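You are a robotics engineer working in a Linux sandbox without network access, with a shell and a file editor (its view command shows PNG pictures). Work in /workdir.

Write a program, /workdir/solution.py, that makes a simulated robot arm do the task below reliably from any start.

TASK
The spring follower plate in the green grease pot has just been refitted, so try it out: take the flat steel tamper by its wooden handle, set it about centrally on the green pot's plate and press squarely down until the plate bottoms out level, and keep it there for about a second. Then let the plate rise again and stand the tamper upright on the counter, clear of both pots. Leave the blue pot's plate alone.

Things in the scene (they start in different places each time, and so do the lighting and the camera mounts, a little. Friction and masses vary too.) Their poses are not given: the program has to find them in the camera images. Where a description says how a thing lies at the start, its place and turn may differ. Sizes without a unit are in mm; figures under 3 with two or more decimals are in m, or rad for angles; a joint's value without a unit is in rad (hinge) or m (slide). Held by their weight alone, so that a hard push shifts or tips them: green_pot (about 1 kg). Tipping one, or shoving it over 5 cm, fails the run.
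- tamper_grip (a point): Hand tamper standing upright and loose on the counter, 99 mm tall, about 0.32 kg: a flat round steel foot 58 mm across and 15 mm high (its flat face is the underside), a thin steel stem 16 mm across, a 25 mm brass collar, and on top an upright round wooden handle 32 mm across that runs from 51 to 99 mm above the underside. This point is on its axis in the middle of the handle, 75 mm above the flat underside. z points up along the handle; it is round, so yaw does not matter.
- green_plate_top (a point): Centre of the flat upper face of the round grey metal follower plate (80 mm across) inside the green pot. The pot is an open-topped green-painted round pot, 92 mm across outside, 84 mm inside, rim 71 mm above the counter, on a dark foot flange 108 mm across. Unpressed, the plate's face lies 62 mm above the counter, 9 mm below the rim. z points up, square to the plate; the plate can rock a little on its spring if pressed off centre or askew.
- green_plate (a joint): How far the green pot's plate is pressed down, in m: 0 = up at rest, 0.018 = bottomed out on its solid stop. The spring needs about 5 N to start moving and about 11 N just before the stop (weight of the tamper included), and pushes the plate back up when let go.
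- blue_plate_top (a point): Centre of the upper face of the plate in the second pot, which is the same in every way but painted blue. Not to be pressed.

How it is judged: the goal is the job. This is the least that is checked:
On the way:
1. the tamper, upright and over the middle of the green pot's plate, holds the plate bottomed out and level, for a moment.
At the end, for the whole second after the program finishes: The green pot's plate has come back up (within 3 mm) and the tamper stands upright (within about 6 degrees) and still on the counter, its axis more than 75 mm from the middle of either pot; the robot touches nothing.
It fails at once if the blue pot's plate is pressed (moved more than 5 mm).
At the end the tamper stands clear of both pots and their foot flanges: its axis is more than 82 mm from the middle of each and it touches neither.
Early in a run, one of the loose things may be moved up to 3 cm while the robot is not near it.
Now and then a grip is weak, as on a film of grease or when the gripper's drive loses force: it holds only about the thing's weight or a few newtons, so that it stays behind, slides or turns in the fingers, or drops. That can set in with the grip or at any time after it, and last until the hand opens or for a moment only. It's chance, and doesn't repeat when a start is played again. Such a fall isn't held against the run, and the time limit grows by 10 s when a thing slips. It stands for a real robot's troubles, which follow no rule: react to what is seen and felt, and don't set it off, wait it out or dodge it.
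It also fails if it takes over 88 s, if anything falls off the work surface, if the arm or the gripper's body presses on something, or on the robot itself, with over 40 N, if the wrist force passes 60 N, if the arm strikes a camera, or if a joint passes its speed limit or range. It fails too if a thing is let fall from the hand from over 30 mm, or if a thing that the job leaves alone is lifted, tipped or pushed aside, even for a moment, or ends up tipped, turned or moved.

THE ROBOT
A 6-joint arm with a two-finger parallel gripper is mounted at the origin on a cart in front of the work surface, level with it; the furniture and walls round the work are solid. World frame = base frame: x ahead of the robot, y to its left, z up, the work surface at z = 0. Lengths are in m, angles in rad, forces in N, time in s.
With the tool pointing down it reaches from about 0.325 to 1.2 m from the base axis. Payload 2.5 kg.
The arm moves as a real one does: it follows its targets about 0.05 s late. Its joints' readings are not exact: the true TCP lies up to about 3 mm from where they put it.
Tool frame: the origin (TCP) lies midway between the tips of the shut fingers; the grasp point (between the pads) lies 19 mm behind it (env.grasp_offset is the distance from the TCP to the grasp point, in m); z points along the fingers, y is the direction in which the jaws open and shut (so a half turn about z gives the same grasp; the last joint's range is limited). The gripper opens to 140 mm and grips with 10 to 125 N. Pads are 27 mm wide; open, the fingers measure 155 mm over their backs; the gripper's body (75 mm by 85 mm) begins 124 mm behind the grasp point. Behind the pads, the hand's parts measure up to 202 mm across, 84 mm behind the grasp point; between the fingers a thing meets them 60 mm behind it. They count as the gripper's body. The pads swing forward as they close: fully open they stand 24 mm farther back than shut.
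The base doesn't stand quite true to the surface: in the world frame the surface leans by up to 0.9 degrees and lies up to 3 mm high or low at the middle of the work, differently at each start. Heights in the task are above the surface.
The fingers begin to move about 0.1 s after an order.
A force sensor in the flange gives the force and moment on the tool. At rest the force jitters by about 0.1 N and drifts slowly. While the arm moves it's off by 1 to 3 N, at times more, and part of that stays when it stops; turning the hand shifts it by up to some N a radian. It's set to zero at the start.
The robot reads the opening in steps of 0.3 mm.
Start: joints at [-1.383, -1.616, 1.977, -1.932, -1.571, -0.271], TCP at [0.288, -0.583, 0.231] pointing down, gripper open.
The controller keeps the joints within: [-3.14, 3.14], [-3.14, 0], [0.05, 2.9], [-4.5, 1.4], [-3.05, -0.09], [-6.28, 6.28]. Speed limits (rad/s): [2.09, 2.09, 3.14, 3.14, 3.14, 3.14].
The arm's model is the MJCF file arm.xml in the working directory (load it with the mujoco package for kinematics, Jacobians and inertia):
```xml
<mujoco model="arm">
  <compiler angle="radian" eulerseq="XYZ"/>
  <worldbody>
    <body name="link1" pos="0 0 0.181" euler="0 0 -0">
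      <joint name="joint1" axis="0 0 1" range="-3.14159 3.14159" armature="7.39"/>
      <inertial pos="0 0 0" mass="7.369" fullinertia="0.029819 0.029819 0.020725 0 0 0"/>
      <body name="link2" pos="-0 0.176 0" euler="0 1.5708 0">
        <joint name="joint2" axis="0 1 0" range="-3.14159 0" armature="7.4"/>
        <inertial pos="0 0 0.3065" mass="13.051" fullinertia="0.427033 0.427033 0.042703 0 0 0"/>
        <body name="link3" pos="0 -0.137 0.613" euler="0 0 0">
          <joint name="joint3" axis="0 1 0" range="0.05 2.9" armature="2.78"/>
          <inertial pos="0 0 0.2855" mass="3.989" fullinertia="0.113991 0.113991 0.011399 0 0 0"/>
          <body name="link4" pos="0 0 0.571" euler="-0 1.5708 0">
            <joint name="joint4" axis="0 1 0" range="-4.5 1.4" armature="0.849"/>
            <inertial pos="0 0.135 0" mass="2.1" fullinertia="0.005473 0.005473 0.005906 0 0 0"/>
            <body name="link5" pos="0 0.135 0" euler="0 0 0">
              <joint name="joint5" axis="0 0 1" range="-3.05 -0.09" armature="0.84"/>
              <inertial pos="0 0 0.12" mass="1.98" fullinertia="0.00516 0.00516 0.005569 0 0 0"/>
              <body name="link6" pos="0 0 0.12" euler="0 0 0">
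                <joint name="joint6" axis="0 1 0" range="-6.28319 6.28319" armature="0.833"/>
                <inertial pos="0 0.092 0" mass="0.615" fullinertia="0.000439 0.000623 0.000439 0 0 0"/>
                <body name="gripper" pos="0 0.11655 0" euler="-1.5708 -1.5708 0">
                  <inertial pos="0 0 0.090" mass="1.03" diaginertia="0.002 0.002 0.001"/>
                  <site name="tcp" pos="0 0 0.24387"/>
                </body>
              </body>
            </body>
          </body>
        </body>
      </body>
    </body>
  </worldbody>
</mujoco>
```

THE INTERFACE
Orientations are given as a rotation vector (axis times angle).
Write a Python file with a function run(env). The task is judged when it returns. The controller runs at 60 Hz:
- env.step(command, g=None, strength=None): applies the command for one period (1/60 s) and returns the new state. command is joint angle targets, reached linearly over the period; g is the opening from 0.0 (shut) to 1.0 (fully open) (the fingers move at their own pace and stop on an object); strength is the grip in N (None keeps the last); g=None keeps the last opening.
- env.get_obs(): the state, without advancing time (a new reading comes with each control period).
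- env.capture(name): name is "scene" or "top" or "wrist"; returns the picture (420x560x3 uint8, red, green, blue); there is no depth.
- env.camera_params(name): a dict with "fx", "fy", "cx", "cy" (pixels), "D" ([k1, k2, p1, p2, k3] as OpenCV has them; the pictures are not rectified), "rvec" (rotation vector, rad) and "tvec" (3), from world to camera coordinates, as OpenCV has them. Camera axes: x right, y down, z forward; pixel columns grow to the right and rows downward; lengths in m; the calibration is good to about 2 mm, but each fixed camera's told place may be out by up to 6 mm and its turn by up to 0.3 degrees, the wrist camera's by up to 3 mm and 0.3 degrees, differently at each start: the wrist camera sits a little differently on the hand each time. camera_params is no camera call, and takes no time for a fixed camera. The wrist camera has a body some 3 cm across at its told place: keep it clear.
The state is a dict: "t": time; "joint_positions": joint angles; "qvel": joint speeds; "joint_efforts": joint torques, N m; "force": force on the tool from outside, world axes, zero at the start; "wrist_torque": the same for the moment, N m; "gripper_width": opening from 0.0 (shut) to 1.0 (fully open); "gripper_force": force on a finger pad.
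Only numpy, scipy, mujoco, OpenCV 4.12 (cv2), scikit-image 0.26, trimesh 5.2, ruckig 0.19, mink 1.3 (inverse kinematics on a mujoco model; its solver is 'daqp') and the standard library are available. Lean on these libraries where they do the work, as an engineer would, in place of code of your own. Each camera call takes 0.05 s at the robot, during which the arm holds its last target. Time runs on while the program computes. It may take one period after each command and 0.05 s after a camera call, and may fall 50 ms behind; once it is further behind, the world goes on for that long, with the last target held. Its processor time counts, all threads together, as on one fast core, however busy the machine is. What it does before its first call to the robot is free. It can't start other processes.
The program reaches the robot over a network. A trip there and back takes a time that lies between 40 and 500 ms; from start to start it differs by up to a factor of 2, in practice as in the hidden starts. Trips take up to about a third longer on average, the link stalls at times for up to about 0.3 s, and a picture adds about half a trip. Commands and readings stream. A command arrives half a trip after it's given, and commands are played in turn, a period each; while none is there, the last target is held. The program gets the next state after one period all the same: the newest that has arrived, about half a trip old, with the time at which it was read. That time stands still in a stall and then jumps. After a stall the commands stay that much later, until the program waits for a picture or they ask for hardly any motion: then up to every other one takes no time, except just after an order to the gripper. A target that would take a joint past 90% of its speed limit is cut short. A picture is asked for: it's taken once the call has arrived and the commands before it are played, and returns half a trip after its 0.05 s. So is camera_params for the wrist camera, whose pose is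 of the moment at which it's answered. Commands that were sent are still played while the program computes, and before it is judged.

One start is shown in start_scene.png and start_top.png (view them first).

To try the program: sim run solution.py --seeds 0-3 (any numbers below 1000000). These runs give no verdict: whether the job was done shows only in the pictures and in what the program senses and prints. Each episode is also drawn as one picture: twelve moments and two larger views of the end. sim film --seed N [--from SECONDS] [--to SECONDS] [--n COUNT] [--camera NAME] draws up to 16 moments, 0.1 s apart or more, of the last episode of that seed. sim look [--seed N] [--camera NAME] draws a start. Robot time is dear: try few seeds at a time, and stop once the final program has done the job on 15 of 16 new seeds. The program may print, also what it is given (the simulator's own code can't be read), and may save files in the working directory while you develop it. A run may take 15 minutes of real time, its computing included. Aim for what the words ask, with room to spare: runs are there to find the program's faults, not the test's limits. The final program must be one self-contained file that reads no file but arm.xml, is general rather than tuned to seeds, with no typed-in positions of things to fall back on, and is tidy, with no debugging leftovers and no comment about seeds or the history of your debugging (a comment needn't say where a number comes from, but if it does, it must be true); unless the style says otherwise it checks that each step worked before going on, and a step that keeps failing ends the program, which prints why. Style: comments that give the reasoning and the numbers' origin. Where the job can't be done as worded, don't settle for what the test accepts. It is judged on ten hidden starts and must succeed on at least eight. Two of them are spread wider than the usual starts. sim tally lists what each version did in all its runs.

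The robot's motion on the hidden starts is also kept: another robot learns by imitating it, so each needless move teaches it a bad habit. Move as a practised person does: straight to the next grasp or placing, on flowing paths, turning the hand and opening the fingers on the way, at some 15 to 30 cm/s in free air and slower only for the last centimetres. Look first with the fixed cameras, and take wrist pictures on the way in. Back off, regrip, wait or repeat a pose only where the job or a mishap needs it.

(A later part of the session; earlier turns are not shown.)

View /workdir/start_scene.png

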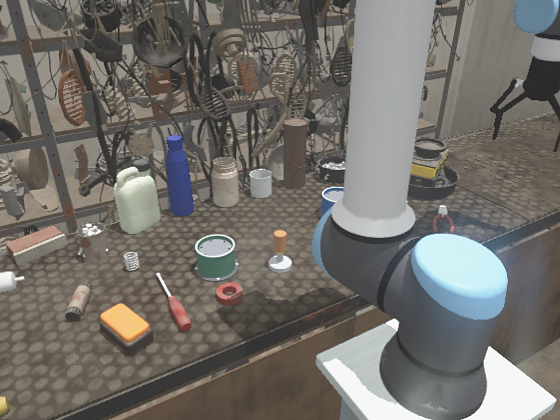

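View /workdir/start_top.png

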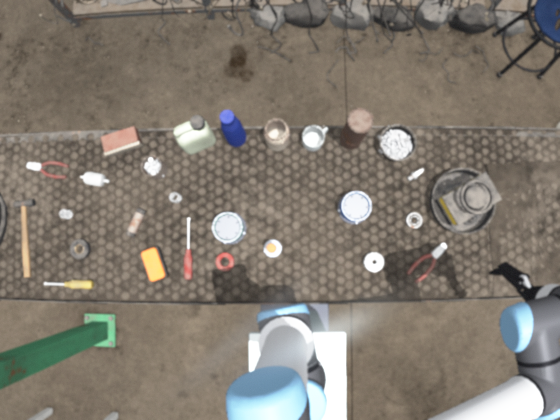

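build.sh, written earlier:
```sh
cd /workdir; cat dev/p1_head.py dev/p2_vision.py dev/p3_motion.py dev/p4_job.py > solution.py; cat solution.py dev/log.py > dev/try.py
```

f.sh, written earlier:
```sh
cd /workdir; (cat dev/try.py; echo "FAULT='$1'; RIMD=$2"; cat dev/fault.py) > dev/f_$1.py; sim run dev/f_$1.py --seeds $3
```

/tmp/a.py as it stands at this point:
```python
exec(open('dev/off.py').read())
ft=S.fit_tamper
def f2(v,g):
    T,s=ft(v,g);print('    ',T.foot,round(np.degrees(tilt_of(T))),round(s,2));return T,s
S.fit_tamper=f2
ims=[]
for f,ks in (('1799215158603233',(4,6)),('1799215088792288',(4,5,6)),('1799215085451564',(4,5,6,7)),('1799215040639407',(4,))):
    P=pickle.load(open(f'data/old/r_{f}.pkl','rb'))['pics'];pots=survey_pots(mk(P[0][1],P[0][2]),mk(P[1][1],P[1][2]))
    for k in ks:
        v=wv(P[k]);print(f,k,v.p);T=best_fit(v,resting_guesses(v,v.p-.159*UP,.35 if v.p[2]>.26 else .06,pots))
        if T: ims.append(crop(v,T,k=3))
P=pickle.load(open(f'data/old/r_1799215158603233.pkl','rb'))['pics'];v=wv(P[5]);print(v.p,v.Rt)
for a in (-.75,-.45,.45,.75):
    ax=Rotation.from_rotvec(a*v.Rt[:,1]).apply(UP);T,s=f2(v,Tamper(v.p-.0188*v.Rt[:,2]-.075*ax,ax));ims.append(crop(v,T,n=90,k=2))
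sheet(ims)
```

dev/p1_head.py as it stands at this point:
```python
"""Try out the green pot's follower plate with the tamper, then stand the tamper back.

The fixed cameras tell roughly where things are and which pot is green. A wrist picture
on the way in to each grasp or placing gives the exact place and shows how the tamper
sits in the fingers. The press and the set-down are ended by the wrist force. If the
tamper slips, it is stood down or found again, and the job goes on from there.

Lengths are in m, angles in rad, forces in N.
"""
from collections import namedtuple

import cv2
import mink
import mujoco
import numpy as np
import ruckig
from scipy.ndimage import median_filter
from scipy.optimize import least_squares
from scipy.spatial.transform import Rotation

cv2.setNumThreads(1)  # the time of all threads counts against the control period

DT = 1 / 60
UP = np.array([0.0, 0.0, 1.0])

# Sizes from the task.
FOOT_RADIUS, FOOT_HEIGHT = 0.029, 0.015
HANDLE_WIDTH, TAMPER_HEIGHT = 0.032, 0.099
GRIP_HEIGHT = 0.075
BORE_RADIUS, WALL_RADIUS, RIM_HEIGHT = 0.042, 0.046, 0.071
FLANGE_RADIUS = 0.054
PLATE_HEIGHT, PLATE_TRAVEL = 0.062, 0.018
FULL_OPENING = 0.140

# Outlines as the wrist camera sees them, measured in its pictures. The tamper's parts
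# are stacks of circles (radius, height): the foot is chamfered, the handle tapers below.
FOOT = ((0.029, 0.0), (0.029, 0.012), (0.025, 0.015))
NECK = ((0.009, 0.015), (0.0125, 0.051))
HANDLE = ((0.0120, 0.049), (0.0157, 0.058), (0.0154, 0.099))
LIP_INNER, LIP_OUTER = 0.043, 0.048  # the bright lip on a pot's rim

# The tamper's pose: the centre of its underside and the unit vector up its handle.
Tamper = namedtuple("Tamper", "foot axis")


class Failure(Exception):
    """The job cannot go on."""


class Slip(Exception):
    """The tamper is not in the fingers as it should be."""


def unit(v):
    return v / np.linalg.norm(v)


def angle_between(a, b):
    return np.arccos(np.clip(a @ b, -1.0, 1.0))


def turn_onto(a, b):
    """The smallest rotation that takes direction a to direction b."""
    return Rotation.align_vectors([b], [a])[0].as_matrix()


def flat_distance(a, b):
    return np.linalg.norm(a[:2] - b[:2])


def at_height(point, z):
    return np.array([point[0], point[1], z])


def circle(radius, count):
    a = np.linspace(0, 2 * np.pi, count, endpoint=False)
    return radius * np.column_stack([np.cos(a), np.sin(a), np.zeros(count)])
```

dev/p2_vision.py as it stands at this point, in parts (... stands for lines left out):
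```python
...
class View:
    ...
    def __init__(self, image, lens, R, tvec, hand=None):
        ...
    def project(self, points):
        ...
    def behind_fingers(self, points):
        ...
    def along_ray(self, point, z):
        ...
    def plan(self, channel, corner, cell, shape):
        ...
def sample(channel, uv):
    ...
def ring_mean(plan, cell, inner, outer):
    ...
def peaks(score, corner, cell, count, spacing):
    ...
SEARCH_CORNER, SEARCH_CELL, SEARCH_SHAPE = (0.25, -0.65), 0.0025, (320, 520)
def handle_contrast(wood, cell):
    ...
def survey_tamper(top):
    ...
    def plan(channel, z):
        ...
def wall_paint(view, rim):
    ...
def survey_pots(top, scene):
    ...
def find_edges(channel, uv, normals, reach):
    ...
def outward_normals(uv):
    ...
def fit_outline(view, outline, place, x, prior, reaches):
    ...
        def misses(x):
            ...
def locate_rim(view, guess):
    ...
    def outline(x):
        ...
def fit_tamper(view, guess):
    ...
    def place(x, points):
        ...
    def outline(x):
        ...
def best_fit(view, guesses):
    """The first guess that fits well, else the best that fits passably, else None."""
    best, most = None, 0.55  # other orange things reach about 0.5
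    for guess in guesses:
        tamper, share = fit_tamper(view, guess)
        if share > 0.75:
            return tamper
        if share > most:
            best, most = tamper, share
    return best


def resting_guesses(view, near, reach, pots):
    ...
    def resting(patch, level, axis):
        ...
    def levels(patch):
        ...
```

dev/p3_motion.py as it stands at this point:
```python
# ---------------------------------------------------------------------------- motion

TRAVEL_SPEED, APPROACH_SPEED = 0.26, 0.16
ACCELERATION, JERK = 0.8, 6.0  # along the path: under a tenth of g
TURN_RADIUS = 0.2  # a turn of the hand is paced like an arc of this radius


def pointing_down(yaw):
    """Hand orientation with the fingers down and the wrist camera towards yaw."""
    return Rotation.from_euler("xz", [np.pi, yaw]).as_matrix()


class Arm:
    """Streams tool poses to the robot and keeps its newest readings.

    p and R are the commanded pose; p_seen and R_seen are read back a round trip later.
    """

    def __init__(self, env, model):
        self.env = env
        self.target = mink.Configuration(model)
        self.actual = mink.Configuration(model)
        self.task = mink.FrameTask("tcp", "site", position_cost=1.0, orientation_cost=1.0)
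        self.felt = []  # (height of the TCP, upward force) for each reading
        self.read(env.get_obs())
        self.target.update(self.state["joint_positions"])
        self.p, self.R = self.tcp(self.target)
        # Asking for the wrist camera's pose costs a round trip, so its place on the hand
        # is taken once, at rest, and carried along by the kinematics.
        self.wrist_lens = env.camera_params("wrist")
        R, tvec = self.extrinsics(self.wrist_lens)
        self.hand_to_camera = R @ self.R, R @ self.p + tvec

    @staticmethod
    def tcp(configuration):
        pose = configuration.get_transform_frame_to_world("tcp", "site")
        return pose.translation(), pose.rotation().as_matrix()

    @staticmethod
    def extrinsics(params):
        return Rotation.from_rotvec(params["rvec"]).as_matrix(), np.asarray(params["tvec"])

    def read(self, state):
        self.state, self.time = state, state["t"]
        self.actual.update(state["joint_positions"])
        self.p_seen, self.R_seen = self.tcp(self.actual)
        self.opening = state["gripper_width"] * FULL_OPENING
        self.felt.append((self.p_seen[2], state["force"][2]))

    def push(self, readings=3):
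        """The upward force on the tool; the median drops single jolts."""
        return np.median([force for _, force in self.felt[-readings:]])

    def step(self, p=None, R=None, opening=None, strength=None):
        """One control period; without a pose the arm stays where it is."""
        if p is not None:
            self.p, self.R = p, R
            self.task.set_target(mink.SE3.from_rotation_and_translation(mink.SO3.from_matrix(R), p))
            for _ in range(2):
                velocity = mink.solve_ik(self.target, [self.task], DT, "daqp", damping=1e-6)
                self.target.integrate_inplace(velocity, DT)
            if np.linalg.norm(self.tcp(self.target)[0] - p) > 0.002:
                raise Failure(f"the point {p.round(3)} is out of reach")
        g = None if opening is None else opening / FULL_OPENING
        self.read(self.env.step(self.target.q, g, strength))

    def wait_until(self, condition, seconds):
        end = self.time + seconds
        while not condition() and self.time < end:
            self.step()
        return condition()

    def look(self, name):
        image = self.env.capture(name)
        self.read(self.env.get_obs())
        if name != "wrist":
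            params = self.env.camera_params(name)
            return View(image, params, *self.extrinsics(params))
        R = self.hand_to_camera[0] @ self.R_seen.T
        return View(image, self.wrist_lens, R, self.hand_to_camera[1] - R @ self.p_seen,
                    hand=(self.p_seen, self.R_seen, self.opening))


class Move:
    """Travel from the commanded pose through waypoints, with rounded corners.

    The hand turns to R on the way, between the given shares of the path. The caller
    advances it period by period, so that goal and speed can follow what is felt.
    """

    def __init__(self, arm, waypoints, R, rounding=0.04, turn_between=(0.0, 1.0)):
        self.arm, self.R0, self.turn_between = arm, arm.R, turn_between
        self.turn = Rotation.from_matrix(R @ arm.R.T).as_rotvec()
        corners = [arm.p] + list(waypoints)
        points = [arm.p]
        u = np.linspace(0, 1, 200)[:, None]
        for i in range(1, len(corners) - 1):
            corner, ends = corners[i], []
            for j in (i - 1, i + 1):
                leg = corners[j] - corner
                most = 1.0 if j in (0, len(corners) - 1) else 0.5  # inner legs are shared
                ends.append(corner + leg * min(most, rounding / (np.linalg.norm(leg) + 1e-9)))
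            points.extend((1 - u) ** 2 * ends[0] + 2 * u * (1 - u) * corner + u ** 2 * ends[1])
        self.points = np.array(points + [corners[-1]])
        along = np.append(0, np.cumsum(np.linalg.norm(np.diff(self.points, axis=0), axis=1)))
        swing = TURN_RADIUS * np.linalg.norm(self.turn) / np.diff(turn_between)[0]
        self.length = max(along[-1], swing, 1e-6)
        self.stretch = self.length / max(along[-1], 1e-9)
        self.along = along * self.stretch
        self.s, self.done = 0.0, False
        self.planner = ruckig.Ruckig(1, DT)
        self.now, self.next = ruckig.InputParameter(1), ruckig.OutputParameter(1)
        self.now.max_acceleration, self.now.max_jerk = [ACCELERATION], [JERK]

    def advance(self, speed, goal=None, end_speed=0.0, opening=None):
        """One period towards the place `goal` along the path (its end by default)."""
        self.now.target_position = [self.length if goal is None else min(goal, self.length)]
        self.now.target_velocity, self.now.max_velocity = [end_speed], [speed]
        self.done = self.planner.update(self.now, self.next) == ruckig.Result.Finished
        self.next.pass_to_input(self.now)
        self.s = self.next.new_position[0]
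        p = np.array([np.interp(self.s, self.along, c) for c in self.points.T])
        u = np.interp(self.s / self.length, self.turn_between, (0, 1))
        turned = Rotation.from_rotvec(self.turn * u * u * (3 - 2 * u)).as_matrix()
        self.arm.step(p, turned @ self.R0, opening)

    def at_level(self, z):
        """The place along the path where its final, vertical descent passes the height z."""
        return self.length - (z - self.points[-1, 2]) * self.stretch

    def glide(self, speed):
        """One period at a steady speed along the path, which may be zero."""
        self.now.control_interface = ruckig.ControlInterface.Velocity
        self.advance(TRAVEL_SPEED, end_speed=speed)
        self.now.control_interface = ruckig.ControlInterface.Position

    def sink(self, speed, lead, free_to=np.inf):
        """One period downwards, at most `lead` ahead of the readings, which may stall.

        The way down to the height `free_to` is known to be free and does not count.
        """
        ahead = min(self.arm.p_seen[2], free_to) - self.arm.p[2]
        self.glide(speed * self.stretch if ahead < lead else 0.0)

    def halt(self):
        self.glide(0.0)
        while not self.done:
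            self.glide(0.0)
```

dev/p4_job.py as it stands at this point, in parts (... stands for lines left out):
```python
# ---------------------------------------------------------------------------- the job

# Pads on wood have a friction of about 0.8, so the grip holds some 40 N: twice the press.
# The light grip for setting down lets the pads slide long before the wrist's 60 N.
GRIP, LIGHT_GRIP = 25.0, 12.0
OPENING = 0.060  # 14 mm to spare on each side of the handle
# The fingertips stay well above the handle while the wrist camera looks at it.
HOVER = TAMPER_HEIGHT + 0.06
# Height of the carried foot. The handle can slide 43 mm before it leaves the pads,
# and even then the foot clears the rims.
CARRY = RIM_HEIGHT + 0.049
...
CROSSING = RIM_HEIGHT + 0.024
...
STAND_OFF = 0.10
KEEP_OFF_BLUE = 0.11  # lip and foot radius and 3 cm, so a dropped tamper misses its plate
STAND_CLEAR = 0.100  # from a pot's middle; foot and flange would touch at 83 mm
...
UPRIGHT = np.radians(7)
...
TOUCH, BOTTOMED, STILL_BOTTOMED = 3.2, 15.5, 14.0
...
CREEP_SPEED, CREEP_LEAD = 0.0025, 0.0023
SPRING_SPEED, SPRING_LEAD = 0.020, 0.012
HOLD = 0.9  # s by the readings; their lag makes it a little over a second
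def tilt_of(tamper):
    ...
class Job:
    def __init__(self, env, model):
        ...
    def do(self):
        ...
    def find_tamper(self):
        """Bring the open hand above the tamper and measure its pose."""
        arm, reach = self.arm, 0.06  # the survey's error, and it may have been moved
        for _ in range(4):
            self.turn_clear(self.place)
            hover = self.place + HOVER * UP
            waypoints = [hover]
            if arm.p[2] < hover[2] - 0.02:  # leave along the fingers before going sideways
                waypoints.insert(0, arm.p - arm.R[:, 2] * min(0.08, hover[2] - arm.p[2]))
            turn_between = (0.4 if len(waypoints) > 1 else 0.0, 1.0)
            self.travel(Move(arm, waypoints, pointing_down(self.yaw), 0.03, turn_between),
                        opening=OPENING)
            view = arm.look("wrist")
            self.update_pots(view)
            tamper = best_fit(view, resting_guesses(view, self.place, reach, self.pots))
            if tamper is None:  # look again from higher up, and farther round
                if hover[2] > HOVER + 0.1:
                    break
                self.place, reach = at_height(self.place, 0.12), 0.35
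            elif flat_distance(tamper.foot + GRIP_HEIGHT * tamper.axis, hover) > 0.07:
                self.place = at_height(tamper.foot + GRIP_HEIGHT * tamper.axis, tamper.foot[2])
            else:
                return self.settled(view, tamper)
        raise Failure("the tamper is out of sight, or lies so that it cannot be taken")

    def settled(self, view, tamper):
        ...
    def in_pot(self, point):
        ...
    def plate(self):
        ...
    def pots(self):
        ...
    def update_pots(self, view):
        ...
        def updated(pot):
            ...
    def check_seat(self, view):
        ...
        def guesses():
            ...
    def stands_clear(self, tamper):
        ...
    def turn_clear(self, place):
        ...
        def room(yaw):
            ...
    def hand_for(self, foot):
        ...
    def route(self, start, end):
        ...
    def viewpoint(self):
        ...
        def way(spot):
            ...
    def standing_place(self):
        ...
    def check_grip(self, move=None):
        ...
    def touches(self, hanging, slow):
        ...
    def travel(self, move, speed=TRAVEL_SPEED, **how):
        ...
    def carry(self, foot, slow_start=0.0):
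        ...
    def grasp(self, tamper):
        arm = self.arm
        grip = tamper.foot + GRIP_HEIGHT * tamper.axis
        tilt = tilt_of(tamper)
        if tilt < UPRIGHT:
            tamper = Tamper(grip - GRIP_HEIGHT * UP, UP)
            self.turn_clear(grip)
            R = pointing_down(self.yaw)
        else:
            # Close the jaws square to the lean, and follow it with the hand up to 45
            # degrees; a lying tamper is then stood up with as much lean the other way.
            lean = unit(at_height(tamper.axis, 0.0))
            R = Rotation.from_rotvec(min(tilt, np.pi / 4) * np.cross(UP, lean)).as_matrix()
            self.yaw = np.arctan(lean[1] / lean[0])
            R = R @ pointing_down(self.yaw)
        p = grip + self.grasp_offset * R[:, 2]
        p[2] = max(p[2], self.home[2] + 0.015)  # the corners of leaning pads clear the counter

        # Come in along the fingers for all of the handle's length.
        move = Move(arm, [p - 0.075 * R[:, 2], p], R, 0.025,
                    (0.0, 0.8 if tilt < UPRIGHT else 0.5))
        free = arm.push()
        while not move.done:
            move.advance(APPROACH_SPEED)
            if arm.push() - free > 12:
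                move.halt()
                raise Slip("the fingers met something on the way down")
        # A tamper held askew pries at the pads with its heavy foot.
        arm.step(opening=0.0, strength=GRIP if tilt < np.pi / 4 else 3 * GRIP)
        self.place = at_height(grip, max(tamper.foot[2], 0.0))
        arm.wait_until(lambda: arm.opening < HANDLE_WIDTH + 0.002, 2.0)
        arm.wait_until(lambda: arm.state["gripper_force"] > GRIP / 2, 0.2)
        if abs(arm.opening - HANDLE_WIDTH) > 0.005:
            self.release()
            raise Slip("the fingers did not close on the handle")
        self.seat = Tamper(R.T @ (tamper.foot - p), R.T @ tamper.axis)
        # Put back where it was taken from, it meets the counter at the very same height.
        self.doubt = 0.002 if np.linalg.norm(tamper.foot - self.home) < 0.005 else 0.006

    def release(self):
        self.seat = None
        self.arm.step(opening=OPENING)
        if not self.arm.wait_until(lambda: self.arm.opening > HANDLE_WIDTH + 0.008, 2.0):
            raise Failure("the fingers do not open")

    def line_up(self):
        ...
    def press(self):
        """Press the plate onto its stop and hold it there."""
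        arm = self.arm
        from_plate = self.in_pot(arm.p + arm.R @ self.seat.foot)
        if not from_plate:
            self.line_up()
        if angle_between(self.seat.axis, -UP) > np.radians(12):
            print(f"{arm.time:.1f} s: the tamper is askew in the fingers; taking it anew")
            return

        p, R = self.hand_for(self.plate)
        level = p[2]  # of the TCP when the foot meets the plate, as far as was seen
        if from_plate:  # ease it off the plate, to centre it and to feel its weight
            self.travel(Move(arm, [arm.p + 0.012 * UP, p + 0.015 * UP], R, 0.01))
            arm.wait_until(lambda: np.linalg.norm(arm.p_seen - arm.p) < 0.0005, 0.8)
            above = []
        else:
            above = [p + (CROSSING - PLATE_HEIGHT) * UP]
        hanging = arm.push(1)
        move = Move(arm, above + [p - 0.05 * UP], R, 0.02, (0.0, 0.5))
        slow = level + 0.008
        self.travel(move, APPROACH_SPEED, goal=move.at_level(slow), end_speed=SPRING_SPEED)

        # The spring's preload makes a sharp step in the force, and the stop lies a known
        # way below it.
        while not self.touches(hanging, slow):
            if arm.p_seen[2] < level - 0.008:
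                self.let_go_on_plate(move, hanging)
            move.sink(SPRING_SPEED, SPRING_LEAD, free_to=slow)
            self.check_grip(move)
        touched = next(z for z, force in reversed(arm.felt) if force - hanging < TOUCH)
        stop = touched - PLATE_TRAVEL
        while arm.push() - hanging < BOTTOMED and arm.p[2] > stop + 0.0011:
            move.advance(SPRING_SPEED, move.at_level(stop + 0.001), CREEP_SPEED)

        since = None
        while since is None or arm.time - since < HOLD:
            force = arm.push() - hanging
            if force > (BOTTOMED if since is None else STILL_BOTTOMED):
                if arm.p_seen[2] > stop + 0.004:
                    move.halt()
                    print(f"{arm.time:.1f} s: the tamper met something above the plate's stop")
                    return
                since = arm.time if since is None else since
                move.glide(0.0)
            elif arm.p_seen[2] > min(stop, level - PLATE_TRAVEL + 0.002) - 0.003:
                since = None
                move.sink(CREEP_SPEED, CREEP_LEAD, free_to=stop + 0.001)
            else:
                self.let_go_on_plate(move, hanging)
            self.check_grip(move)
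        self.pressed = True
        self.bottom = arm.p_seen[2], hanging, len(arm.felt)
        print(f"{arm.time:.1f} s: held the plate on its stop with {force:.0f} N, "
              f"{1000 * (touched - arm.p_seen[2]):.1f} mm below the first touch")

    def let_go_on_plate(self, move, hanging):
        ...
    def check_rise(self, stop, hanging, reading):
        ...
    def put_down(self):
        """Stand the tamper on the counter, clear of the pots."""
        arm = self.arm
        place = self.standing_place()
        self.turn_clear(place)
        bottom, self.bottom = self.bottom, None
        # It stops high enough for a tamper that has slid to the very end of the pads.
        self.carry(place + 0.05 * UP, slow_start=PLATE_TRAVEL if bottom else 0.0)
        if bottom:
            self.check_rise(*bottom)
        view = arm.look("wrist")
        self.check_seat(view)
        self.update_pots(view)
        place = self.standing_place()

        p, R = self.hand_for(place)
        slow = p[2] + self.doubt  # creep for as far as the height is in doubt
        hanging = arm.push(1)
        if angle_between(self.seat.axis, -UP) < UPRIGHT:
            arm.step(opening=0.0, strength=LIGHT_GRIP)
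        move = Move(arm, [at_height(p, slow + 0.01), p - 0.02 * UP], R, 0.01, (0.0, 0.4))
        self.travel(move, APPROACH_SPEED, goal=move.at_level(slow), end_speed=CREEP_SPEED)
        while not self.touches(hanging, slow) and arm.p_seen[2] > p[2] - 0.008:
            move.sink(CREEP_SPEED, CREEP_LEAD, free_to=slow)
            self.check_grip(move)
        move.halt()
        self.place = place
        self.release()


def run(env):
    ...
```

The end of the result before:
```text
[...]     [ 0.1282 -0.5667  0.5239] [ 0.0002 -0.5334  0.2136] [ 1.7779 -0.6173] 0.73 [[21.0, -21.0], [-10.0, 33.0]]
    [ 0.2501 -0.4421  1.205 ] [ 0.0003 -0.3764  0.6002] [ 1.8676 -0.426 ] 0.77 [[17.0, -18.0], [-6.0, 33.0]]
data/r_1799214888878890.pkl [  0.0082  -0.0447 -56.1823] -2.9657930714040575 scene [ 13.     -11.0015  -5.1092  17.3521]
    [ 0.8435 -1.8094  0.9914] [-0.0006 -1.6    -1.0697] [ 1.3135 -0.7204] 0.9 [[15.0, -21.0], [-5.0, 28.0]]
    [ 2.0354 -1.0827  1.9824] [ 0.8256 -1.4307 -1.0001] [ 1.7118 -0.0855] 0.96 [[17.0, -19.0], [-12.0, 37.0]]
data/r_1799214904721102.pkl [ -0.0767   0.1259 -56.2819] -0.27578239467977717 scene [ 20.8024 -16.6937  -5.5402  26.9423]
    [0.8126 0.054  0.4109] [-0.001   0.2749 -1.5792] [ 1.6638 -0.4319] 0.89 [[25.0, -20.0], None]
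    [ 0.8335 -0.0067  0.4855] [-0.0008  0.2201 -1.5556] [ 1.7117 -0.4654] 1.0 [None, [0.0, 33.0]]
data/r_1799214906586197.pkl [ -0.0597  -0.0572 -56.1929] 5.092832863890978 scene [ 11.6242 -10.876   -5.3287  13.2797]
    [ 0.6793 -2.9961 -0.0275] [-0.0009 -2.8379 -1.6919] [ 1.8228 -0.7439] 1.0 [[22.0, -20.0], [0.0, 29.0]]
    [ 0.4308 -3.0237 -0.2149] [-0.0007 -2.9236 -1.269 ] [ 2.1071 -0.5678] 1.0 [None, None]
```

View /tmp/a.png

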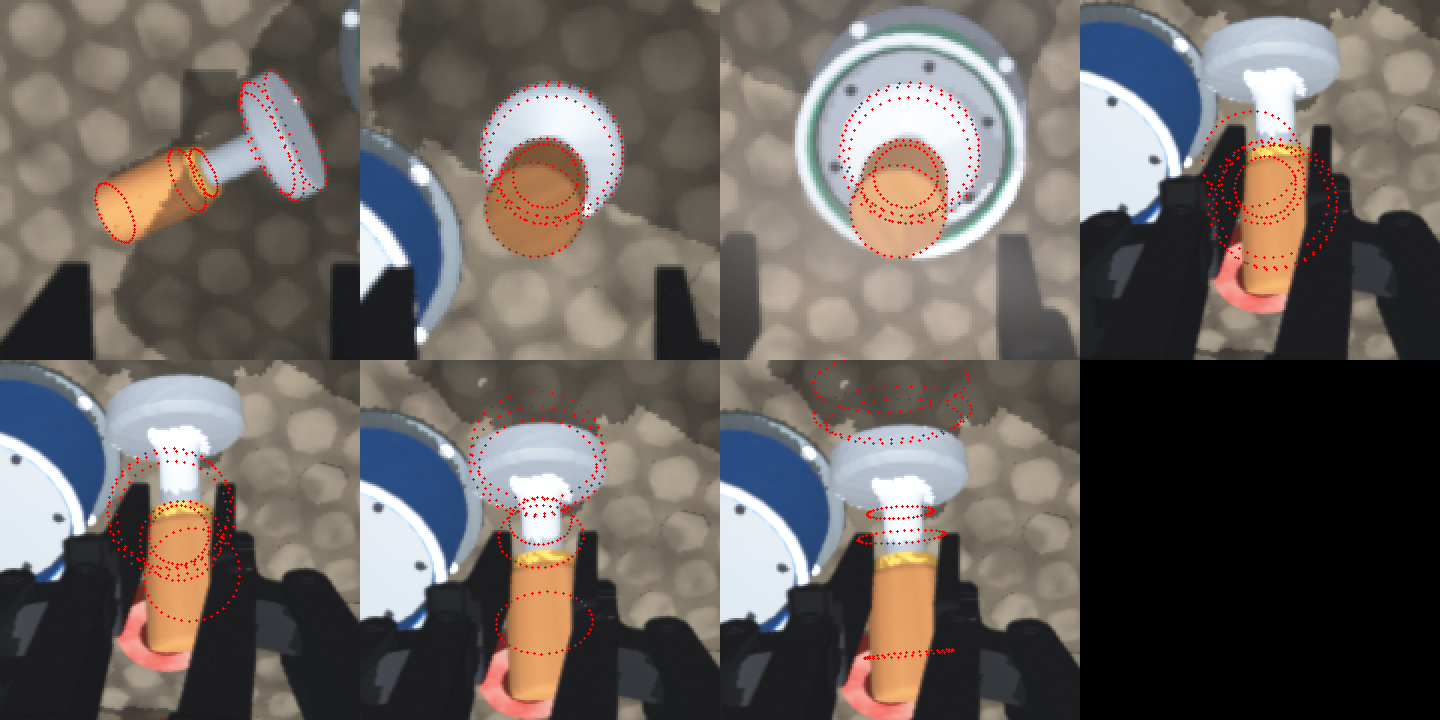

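```bash
cd /workdir; cat > /tmp/a.py <<'E'
exec(open('dev/off.py').read())
D=[]
for f in sorted(glob.glob('data/r_*'))[1:]:
    if '888878890' in f: continue
    d=pickle.load(open(f,'rb'));V=[wv(p) for p in d['pics'] if p[0]=='wrist']
    i=next(i for i,l in enumerate(d['log']) if l[2]['gripper_force']>10);pg=fk(d['log'][i][2]['joint_positions'])
    D.append((V[0],[v for v in V if v.w<35][-1],pg,best_fit(V[0],resting_guesses(V[0],at_height(V[0].p,0),.06,[np.zeros(3)]))))
for fb,ht,hs,hr in [(0,.099,.058,.0154),(.002,.099,.058,.0154),(.004,.099,.058,.0154),(.002,.098,.058,.0154),(.002,.099,.056,.0154),(.002,.097,.056,.0154),(.003,.097,.057,.0156),(.003,.099,.057,.015)]:
    S.FOOT=((.029,fb),(.029,.012),(.025,.015));S.HANDLE=((.012,.049),(.0157,hs),(hr,ht));o=[]
    for v0,v,pg,G in D:
        T0,s0=fit_tamper(v0,G);e=T0.foot+.075*T0.axis-.075*UP-pg
        T,s=fit_tamper(v,Tamper(v.p+e,UP));g=T.foot+.075*T.axis;g0=v.p+e+.075*UP;n=v.Rt[:,0]
        k=((g0-v.centre)@n)/((g-v.centre)@n);g2=v.centre+k*(g-v.centre)
        o.append([T0.foot[2]*1e3,np.degrees(T0.axis[0]),np.degrees(T.axis[0]),(g-g0)[2]*1e3,(g2-g0)[2]*1e3,s0,s])
    print(fb,ht,hs,hr,np.mean(o,0).round(2),np.std(o,0).round(2))
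E
python /tmp/a.py
```

```text
0 0.099 0.058 0.0154 [ 0.32  0.79  1.26 -0.02 -1.28  0.96  0.96] [2.29 0.47 0.5  1.18 0.83 0.05 0.07]
0.002 0.099 0.058 0.0154 [ 0.4   0.64  0.87 -0.79 -1.24  0.96  0.96] [2.25 0.47 0.54 1.34 0.81 0.05 0.07]
0.004 0.099 0.058 0.0154 [ 0.49  0.47  0.43 -1.6  -1.16  0.96  0.96] [2.26 0.47 0.58 1.5  0.79 0.05 0.07]
0.002 0.098 0.058 0.0154 [ 1.27  0.54  0.96 -0.05 -1.43  0.96  0.97] [2.23 0.46 0.48 0.92 0.7  0.05 0.07]
0.002 0.099 0.056 0.0154 [-0.12  0.51  0.04 -3.29 -0.54  0.93  0.94] [2.34 0.39 0.66 2.35 0.81 0.07 0.07]
0.002 0.097 0.056 0.0154 [ 1.09  0.25  0.31 -0.8  -0.82  0.96  0.97] [2.16 0.42 0.54 1.31 0.71 0.05 0.07]
0.003 0.097 0.057 0.0156 [ 0.41  0.23  0.42  0.14 -0.71  0.97  0.96] [2.39 0.51 0.53 1.04 0.67 0.04 0.07]
0.003 0.099 0.057 0.015 [ 2.21  0.48  0.39 -2.87 -1.72  0.95  0.96] [2.16 0.36 0.54 1.8  0.93 0.05 0.07]
```

```bash
cd /workdir; sed -i 's/^FOOT = ((0.029, 0.0), /FOOT = ((0.029, 0.003), /; s/^HANDLE = .*/HANDLE = ((0.0120, 0.049), (0.0157, 0.057), (0.0156, 0.097))/' dev/p1_head.py; sed -i 's/other orange things reach about 0.5/other orange things reach about 0.4/' dev/p2_vision.py; sh dev/build.sh; sh dev/f.sh rim 0.06 107-108;  sh dev/f.sh back 0.02 109; sh dev/f.sh carry 0 110
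```

```text
seed 107: stopped at 9.18 s: the force at the wrist passed 60 N (9.18 s, 0.05 s of it while the program computed)
  peaks (forces smoothed over 0.04 s; joint_speed as a share of its limit): {'wrist_N': 63.26, 'joint_speed': 0.27}
  printed:
    fault rim 8.3917 [0.5544 0.1137 0.1677] 0.05833990796467844
    data/r_1799215328810703.pkl
seed 108: stopped at 8.73 s: the force at the wrist passed 60 N (8.73 s, 0.19 s of it while the program computed)
  peaks (forces smoothed over 0.04 s; joint_speed as a share of its limit): {'wrist_N': 60.75, 'joint_speed': 0.29}
  printed:
    fault rim 7.925 [0.5373 0.0363 0.1704] 0.059420881226972096
    data/r_1799215328012651.pkl
seed 107 drawn, picture: /workdir/pics/film_21_107.png
seed 108 drawn, picture: /workdir/pics/film_21_108.png
2 run
seed 109: ran (28.36 s, 0.28 s of it while the program computed)
  peaks (forces smoothed over 0.04 s; joint_speed as a share of its limit): {'wrist_N': 18.96, 'joint_speed': 0.56}
  printed:
    12.9 s: held the plate on its stop with 21 N, 18.6 mm below the first touch
    fault back 13.85 [ 0.6255 -0.2388  0.1726] 0.022417199451260948
    14.9 s: the tamper slipped out of the fingers
    23.5 s: the tamper has slid -6 mm and turned 11 degrees in the fingers
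    Done after 26.9 s.
    data/r_1799215374043620.pkl
seed 109 drawn, picture: /workdir/pics/film_22_109.png
1 run
seed 110: ran (27.12 s, 0.05 s of it while the program computed)
  peaks (forces smoothed over 0.04 s; joint_speed as a share of its limit): {'wrist_N': 21.11, 'joint_speed': 0.31}
  printed:
    fault carry 6.8083 [0.4886 0.0519 0.1762] 0.15918829070078336
    7.7 s: the tamper slipped out of the fingers
    11.6 s: the tamper slipped out of the fingers
    20.1 s: held the plate on its stop with 24 N, 18.8 mm below the first touch
    21.9 s: felt the plate follow for 18.7 mm
    Done after 25.6 s.
    data/r_1799215422851127.pkl
seed 110 drawn, picture: /workdir/pics/film_23_110.png
1 run
```

```bash
cd /workdir; python dev/plot.py data/r_1799215422851127.pkl; cp /tmp/pics.png /tmp/p1.png; cp /tmp/plot.png /tmp/p2.png; python dev/plot.py data/r_1799215328810703.pkl; sim film --seed 107 --from 8.2 --to 9.2 --n 8 --camera wrist
```

View /tmp/plot.png

View /tmp/p2.png

View /workdir/pics/film_22_109.png

```text
picture: /workdir/pics/part_1_107.png
```

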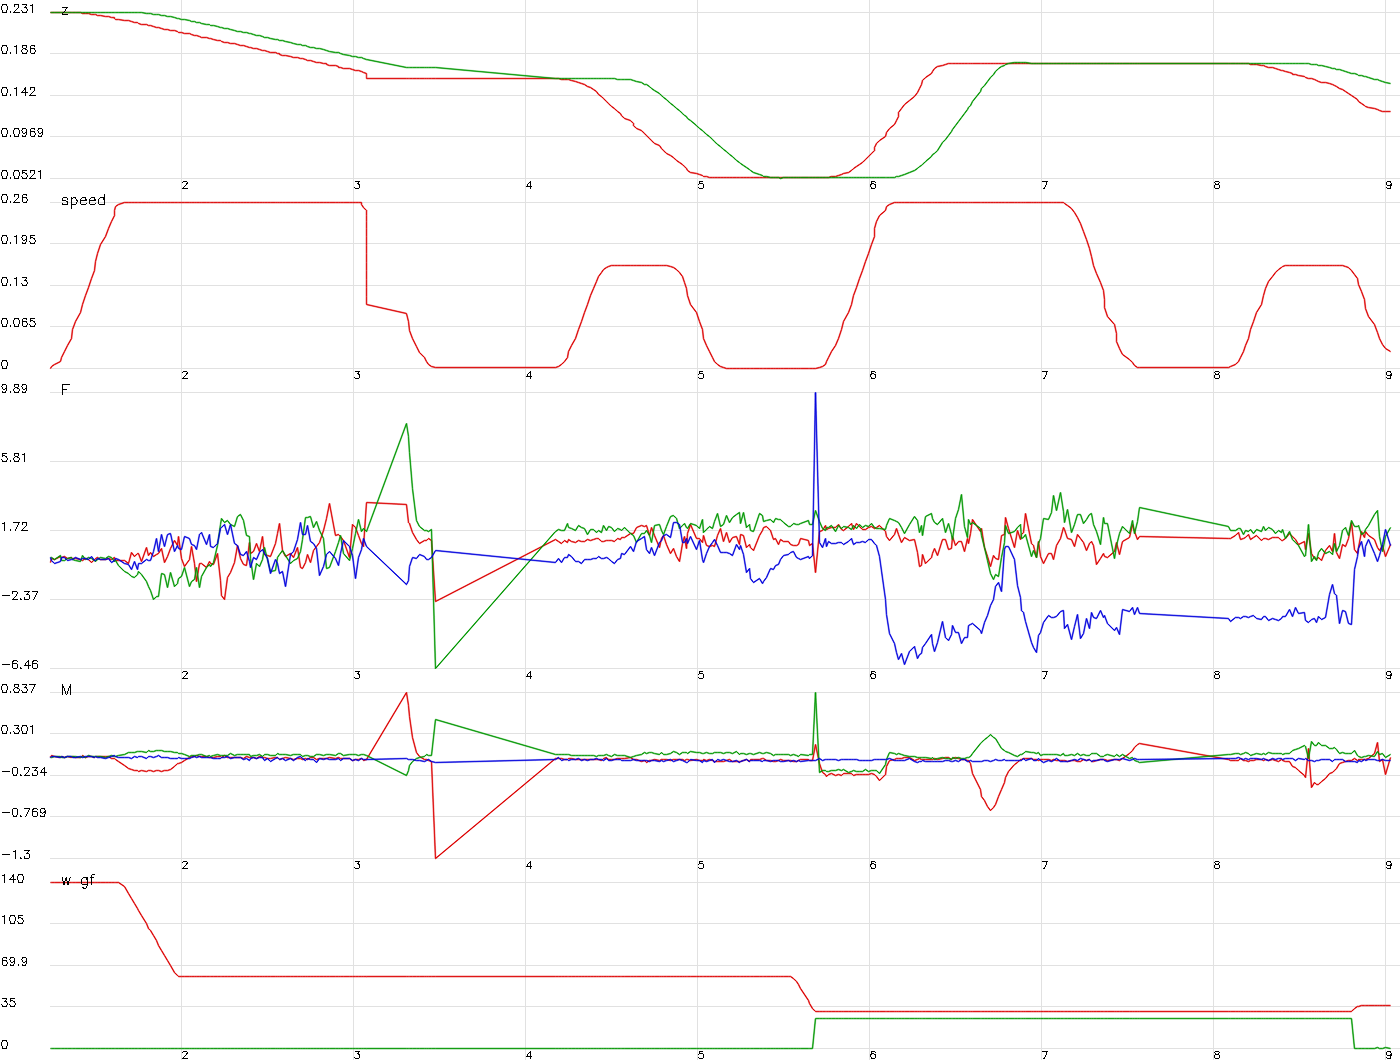

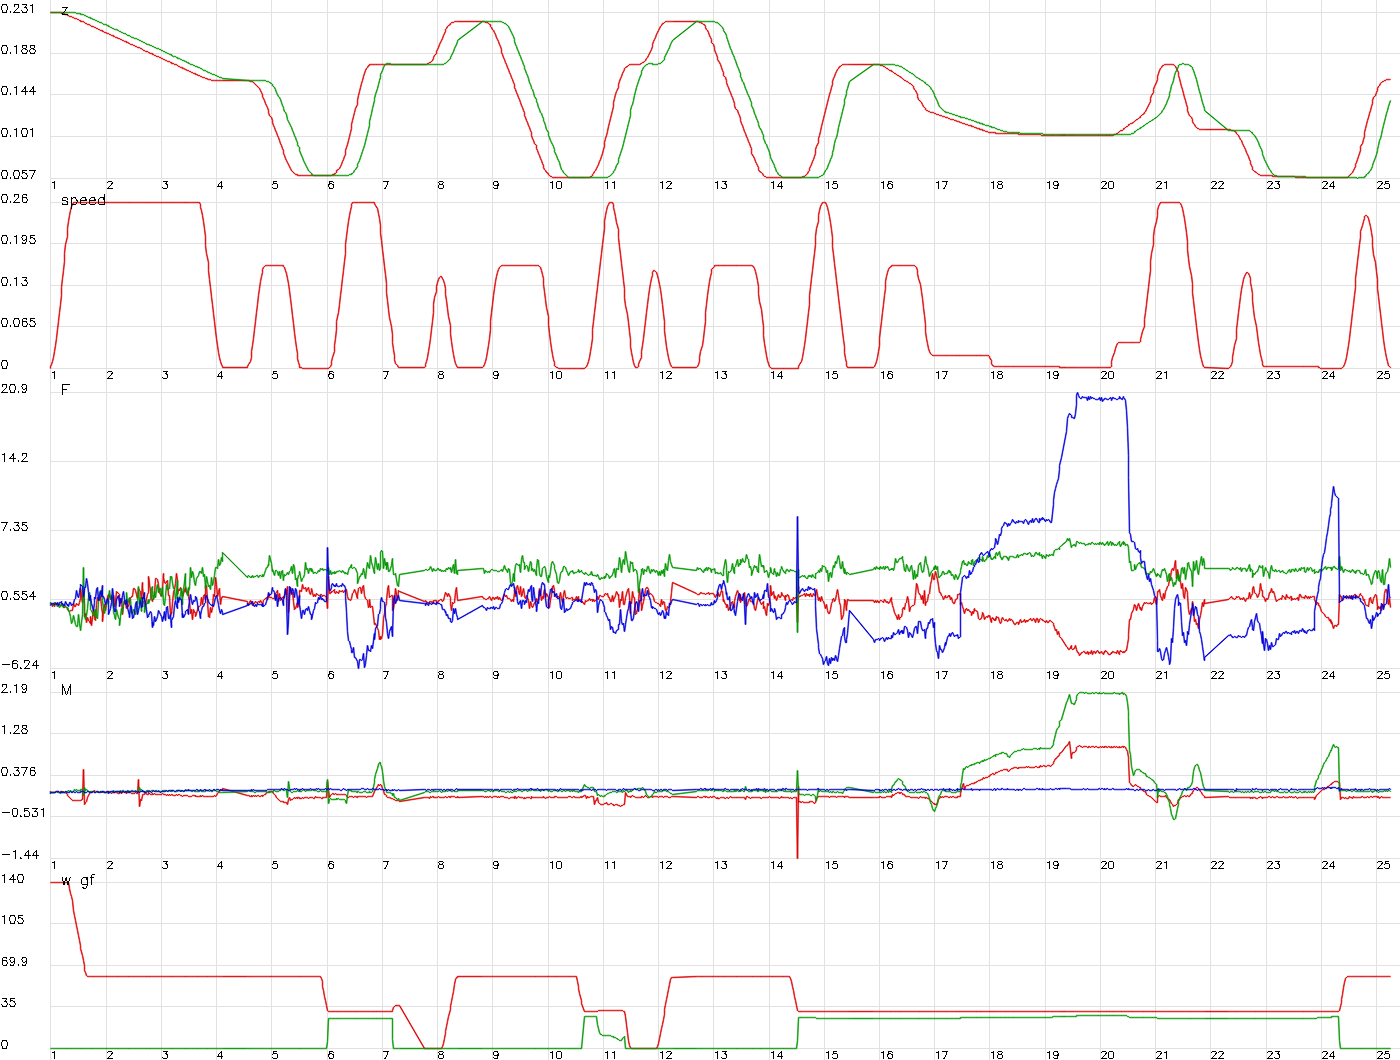

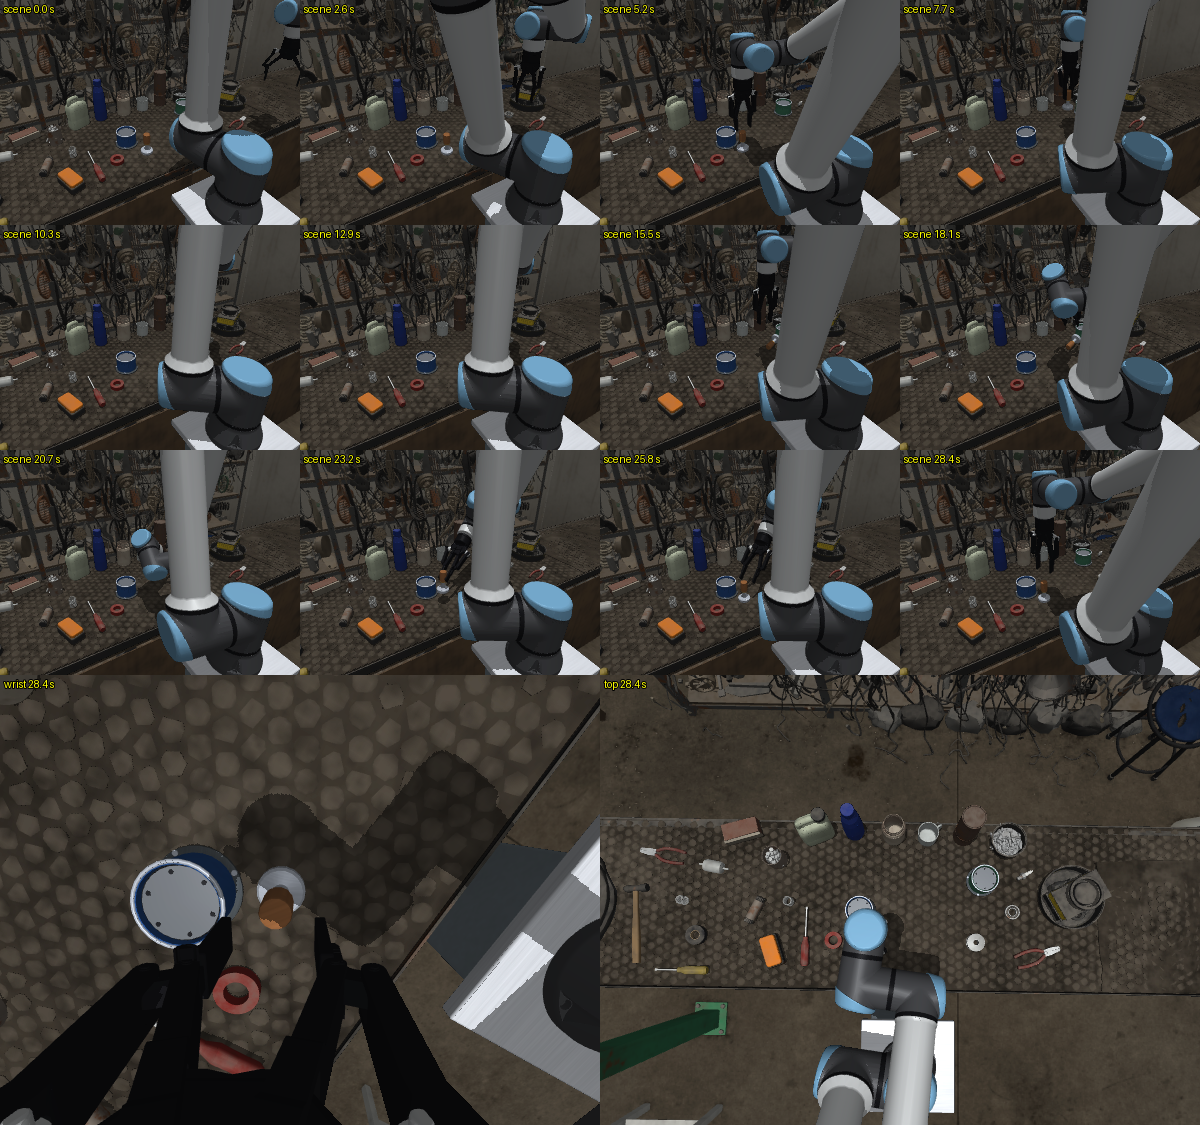

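```bash
cd /workdir; python - <<'E'
s=open('dev/p3_motion.py').read()
s=s.replace('''    def step(self, p=None, R=None, opening=None, strength=None):''','''    def fingers(self, opening, strength=None):
        """Give the gripper an order; it goes out with the next period's command."""
        self.order = opening / FULL_OPENING, strength

    def step(self, p=None, R=None):''')
s=s.replace('''        g = None if opening is None else opening / FULL_OPENING
        self.read(self.env.step(self.target.q, g, strength))''','''        order, self.order = self.order, ()
        self.read(self.env.step(self.target.q, *order))''')
s=s.replace("        self.felt = []","        self.order = ()\n        self.felt = []")
s=s.replace("end_speed=0.0, opening=None)","end_speed=0.0)").replace("turned @ self.R0, opening)","turned @ self.R0)")
s=s.replace('''    def push(self, readings=3):''','''    def push(self, readings=3):''')
open('dev/p3_motion.py','w').write(s)
s=open('dev/p4_job.py').read()
s=s.replace('''            self.travel(Move(arm, waypoints, pointing_down(self.yaw), 0.03, turn_between),
                        opening=OPENING)
''','''            self.travel(Move(arm, waypoints, pointing_down(self.yaw), 0.03, turn_between))
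''')
s=s.replace("# the survey's error, and it may have been moved\n","# the survey's error, and it may have been moved\n        arm.fingers(OPENING)\n")
s=s.replace("arm.step(opening=0.0, strength=GRIP if tilt < np.pi / 4 else 3 * GRIP)","arm.fingers(0.0, GRIP if tilt < np.pi / 4 else 3 * GRIP)")
s=s.replace("self.arm.step(opening=OPENING)","self.arm.fingers(OPENING)")
s=s.replace("arm.step(opening=0.0, strength=LIGHT_GRIP)","arm.fingers(0.0, LIGHT_GRIP)")
s=s.replace("        hanging = arm.push(1)\n        move = Move(arm, above","        hanging = arm.push(1)\n        arm.fingers(0.0, LIGHT_GRIP)\n        move = Move(arm, above")
s=s.replace("        touched = next(","        arm.fingers(0.0, GRIP)\n        touched = next(")
s=s.replace('''# The light grip for setting down lets the pads slide long before the wrist's 60 N.
''','''# Until the foot is felt to land, the grip is light: should the tamper have slid and land
# early, the pads give way long before the wrist's 60 N.
''')
open('dev/p4_job.py','w').write(s)
E
sh dev/build.sh; sh dev/f.sh rim 0.06 107-108;  sh dev/f.sh exit 0 111
```

```text
seed 107: stopped at 9.19 s: the force at the wrist passed 60 N (9.19 s, 0.06 s of it while the program computed)
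  peaks (forces smoothed over 0.04 s; joint_speed as a share of its limit): {'wrist_N': 60.62, 'joint_speed': 0.27}
  printed:
    fault rim 8.3917 [0.5544 0.1137 0.1677] 0.05833797294249558
    data/r_1799215485182310.pkl
seed 108: stopped at 8.72 s: the force at the wrist passed 60 N (8.72 s, 0.17 s of it while the program computed)
  peaks (forces smoothed over 0.04 s; joint_speed as a share of its limit): {'wrist_N': 61.31, 'joint_speed': 0.29}
  printed:
    fault rim 7.9083 [0.5373 0.0363 0.1704] 0.059420881226972096
    data/r_1799215482978894.pkl
seed 107 drawn, picture: /workdir/pics/film_25_107.png
seed 108 drawn, picture: /workdir/pics/film_25_108.png
2 run
seed 111: ran (25.83 s, 0.11 s of it while the program computed)
  peaks (forces smoothed over 0.04 s; joint_speed as a share of its limit): {'wrist_N': 21.13, 'joint_speed': 0.25}
  printed:
    12.4 s: held the plate on its stop with 25 N, 18.7 mm below the first touch
    fault exit 12.9833 [0.5145 0.1789 0.1214] 0.0005624470246206326
    14.2 s: the tamper slipped out of the fingers
    Done after 24.4 s.
    data/r_1799215521050971.pkl
seed 111 drawn, picture: /workdir/pics/film_26_111.png
1 run
```

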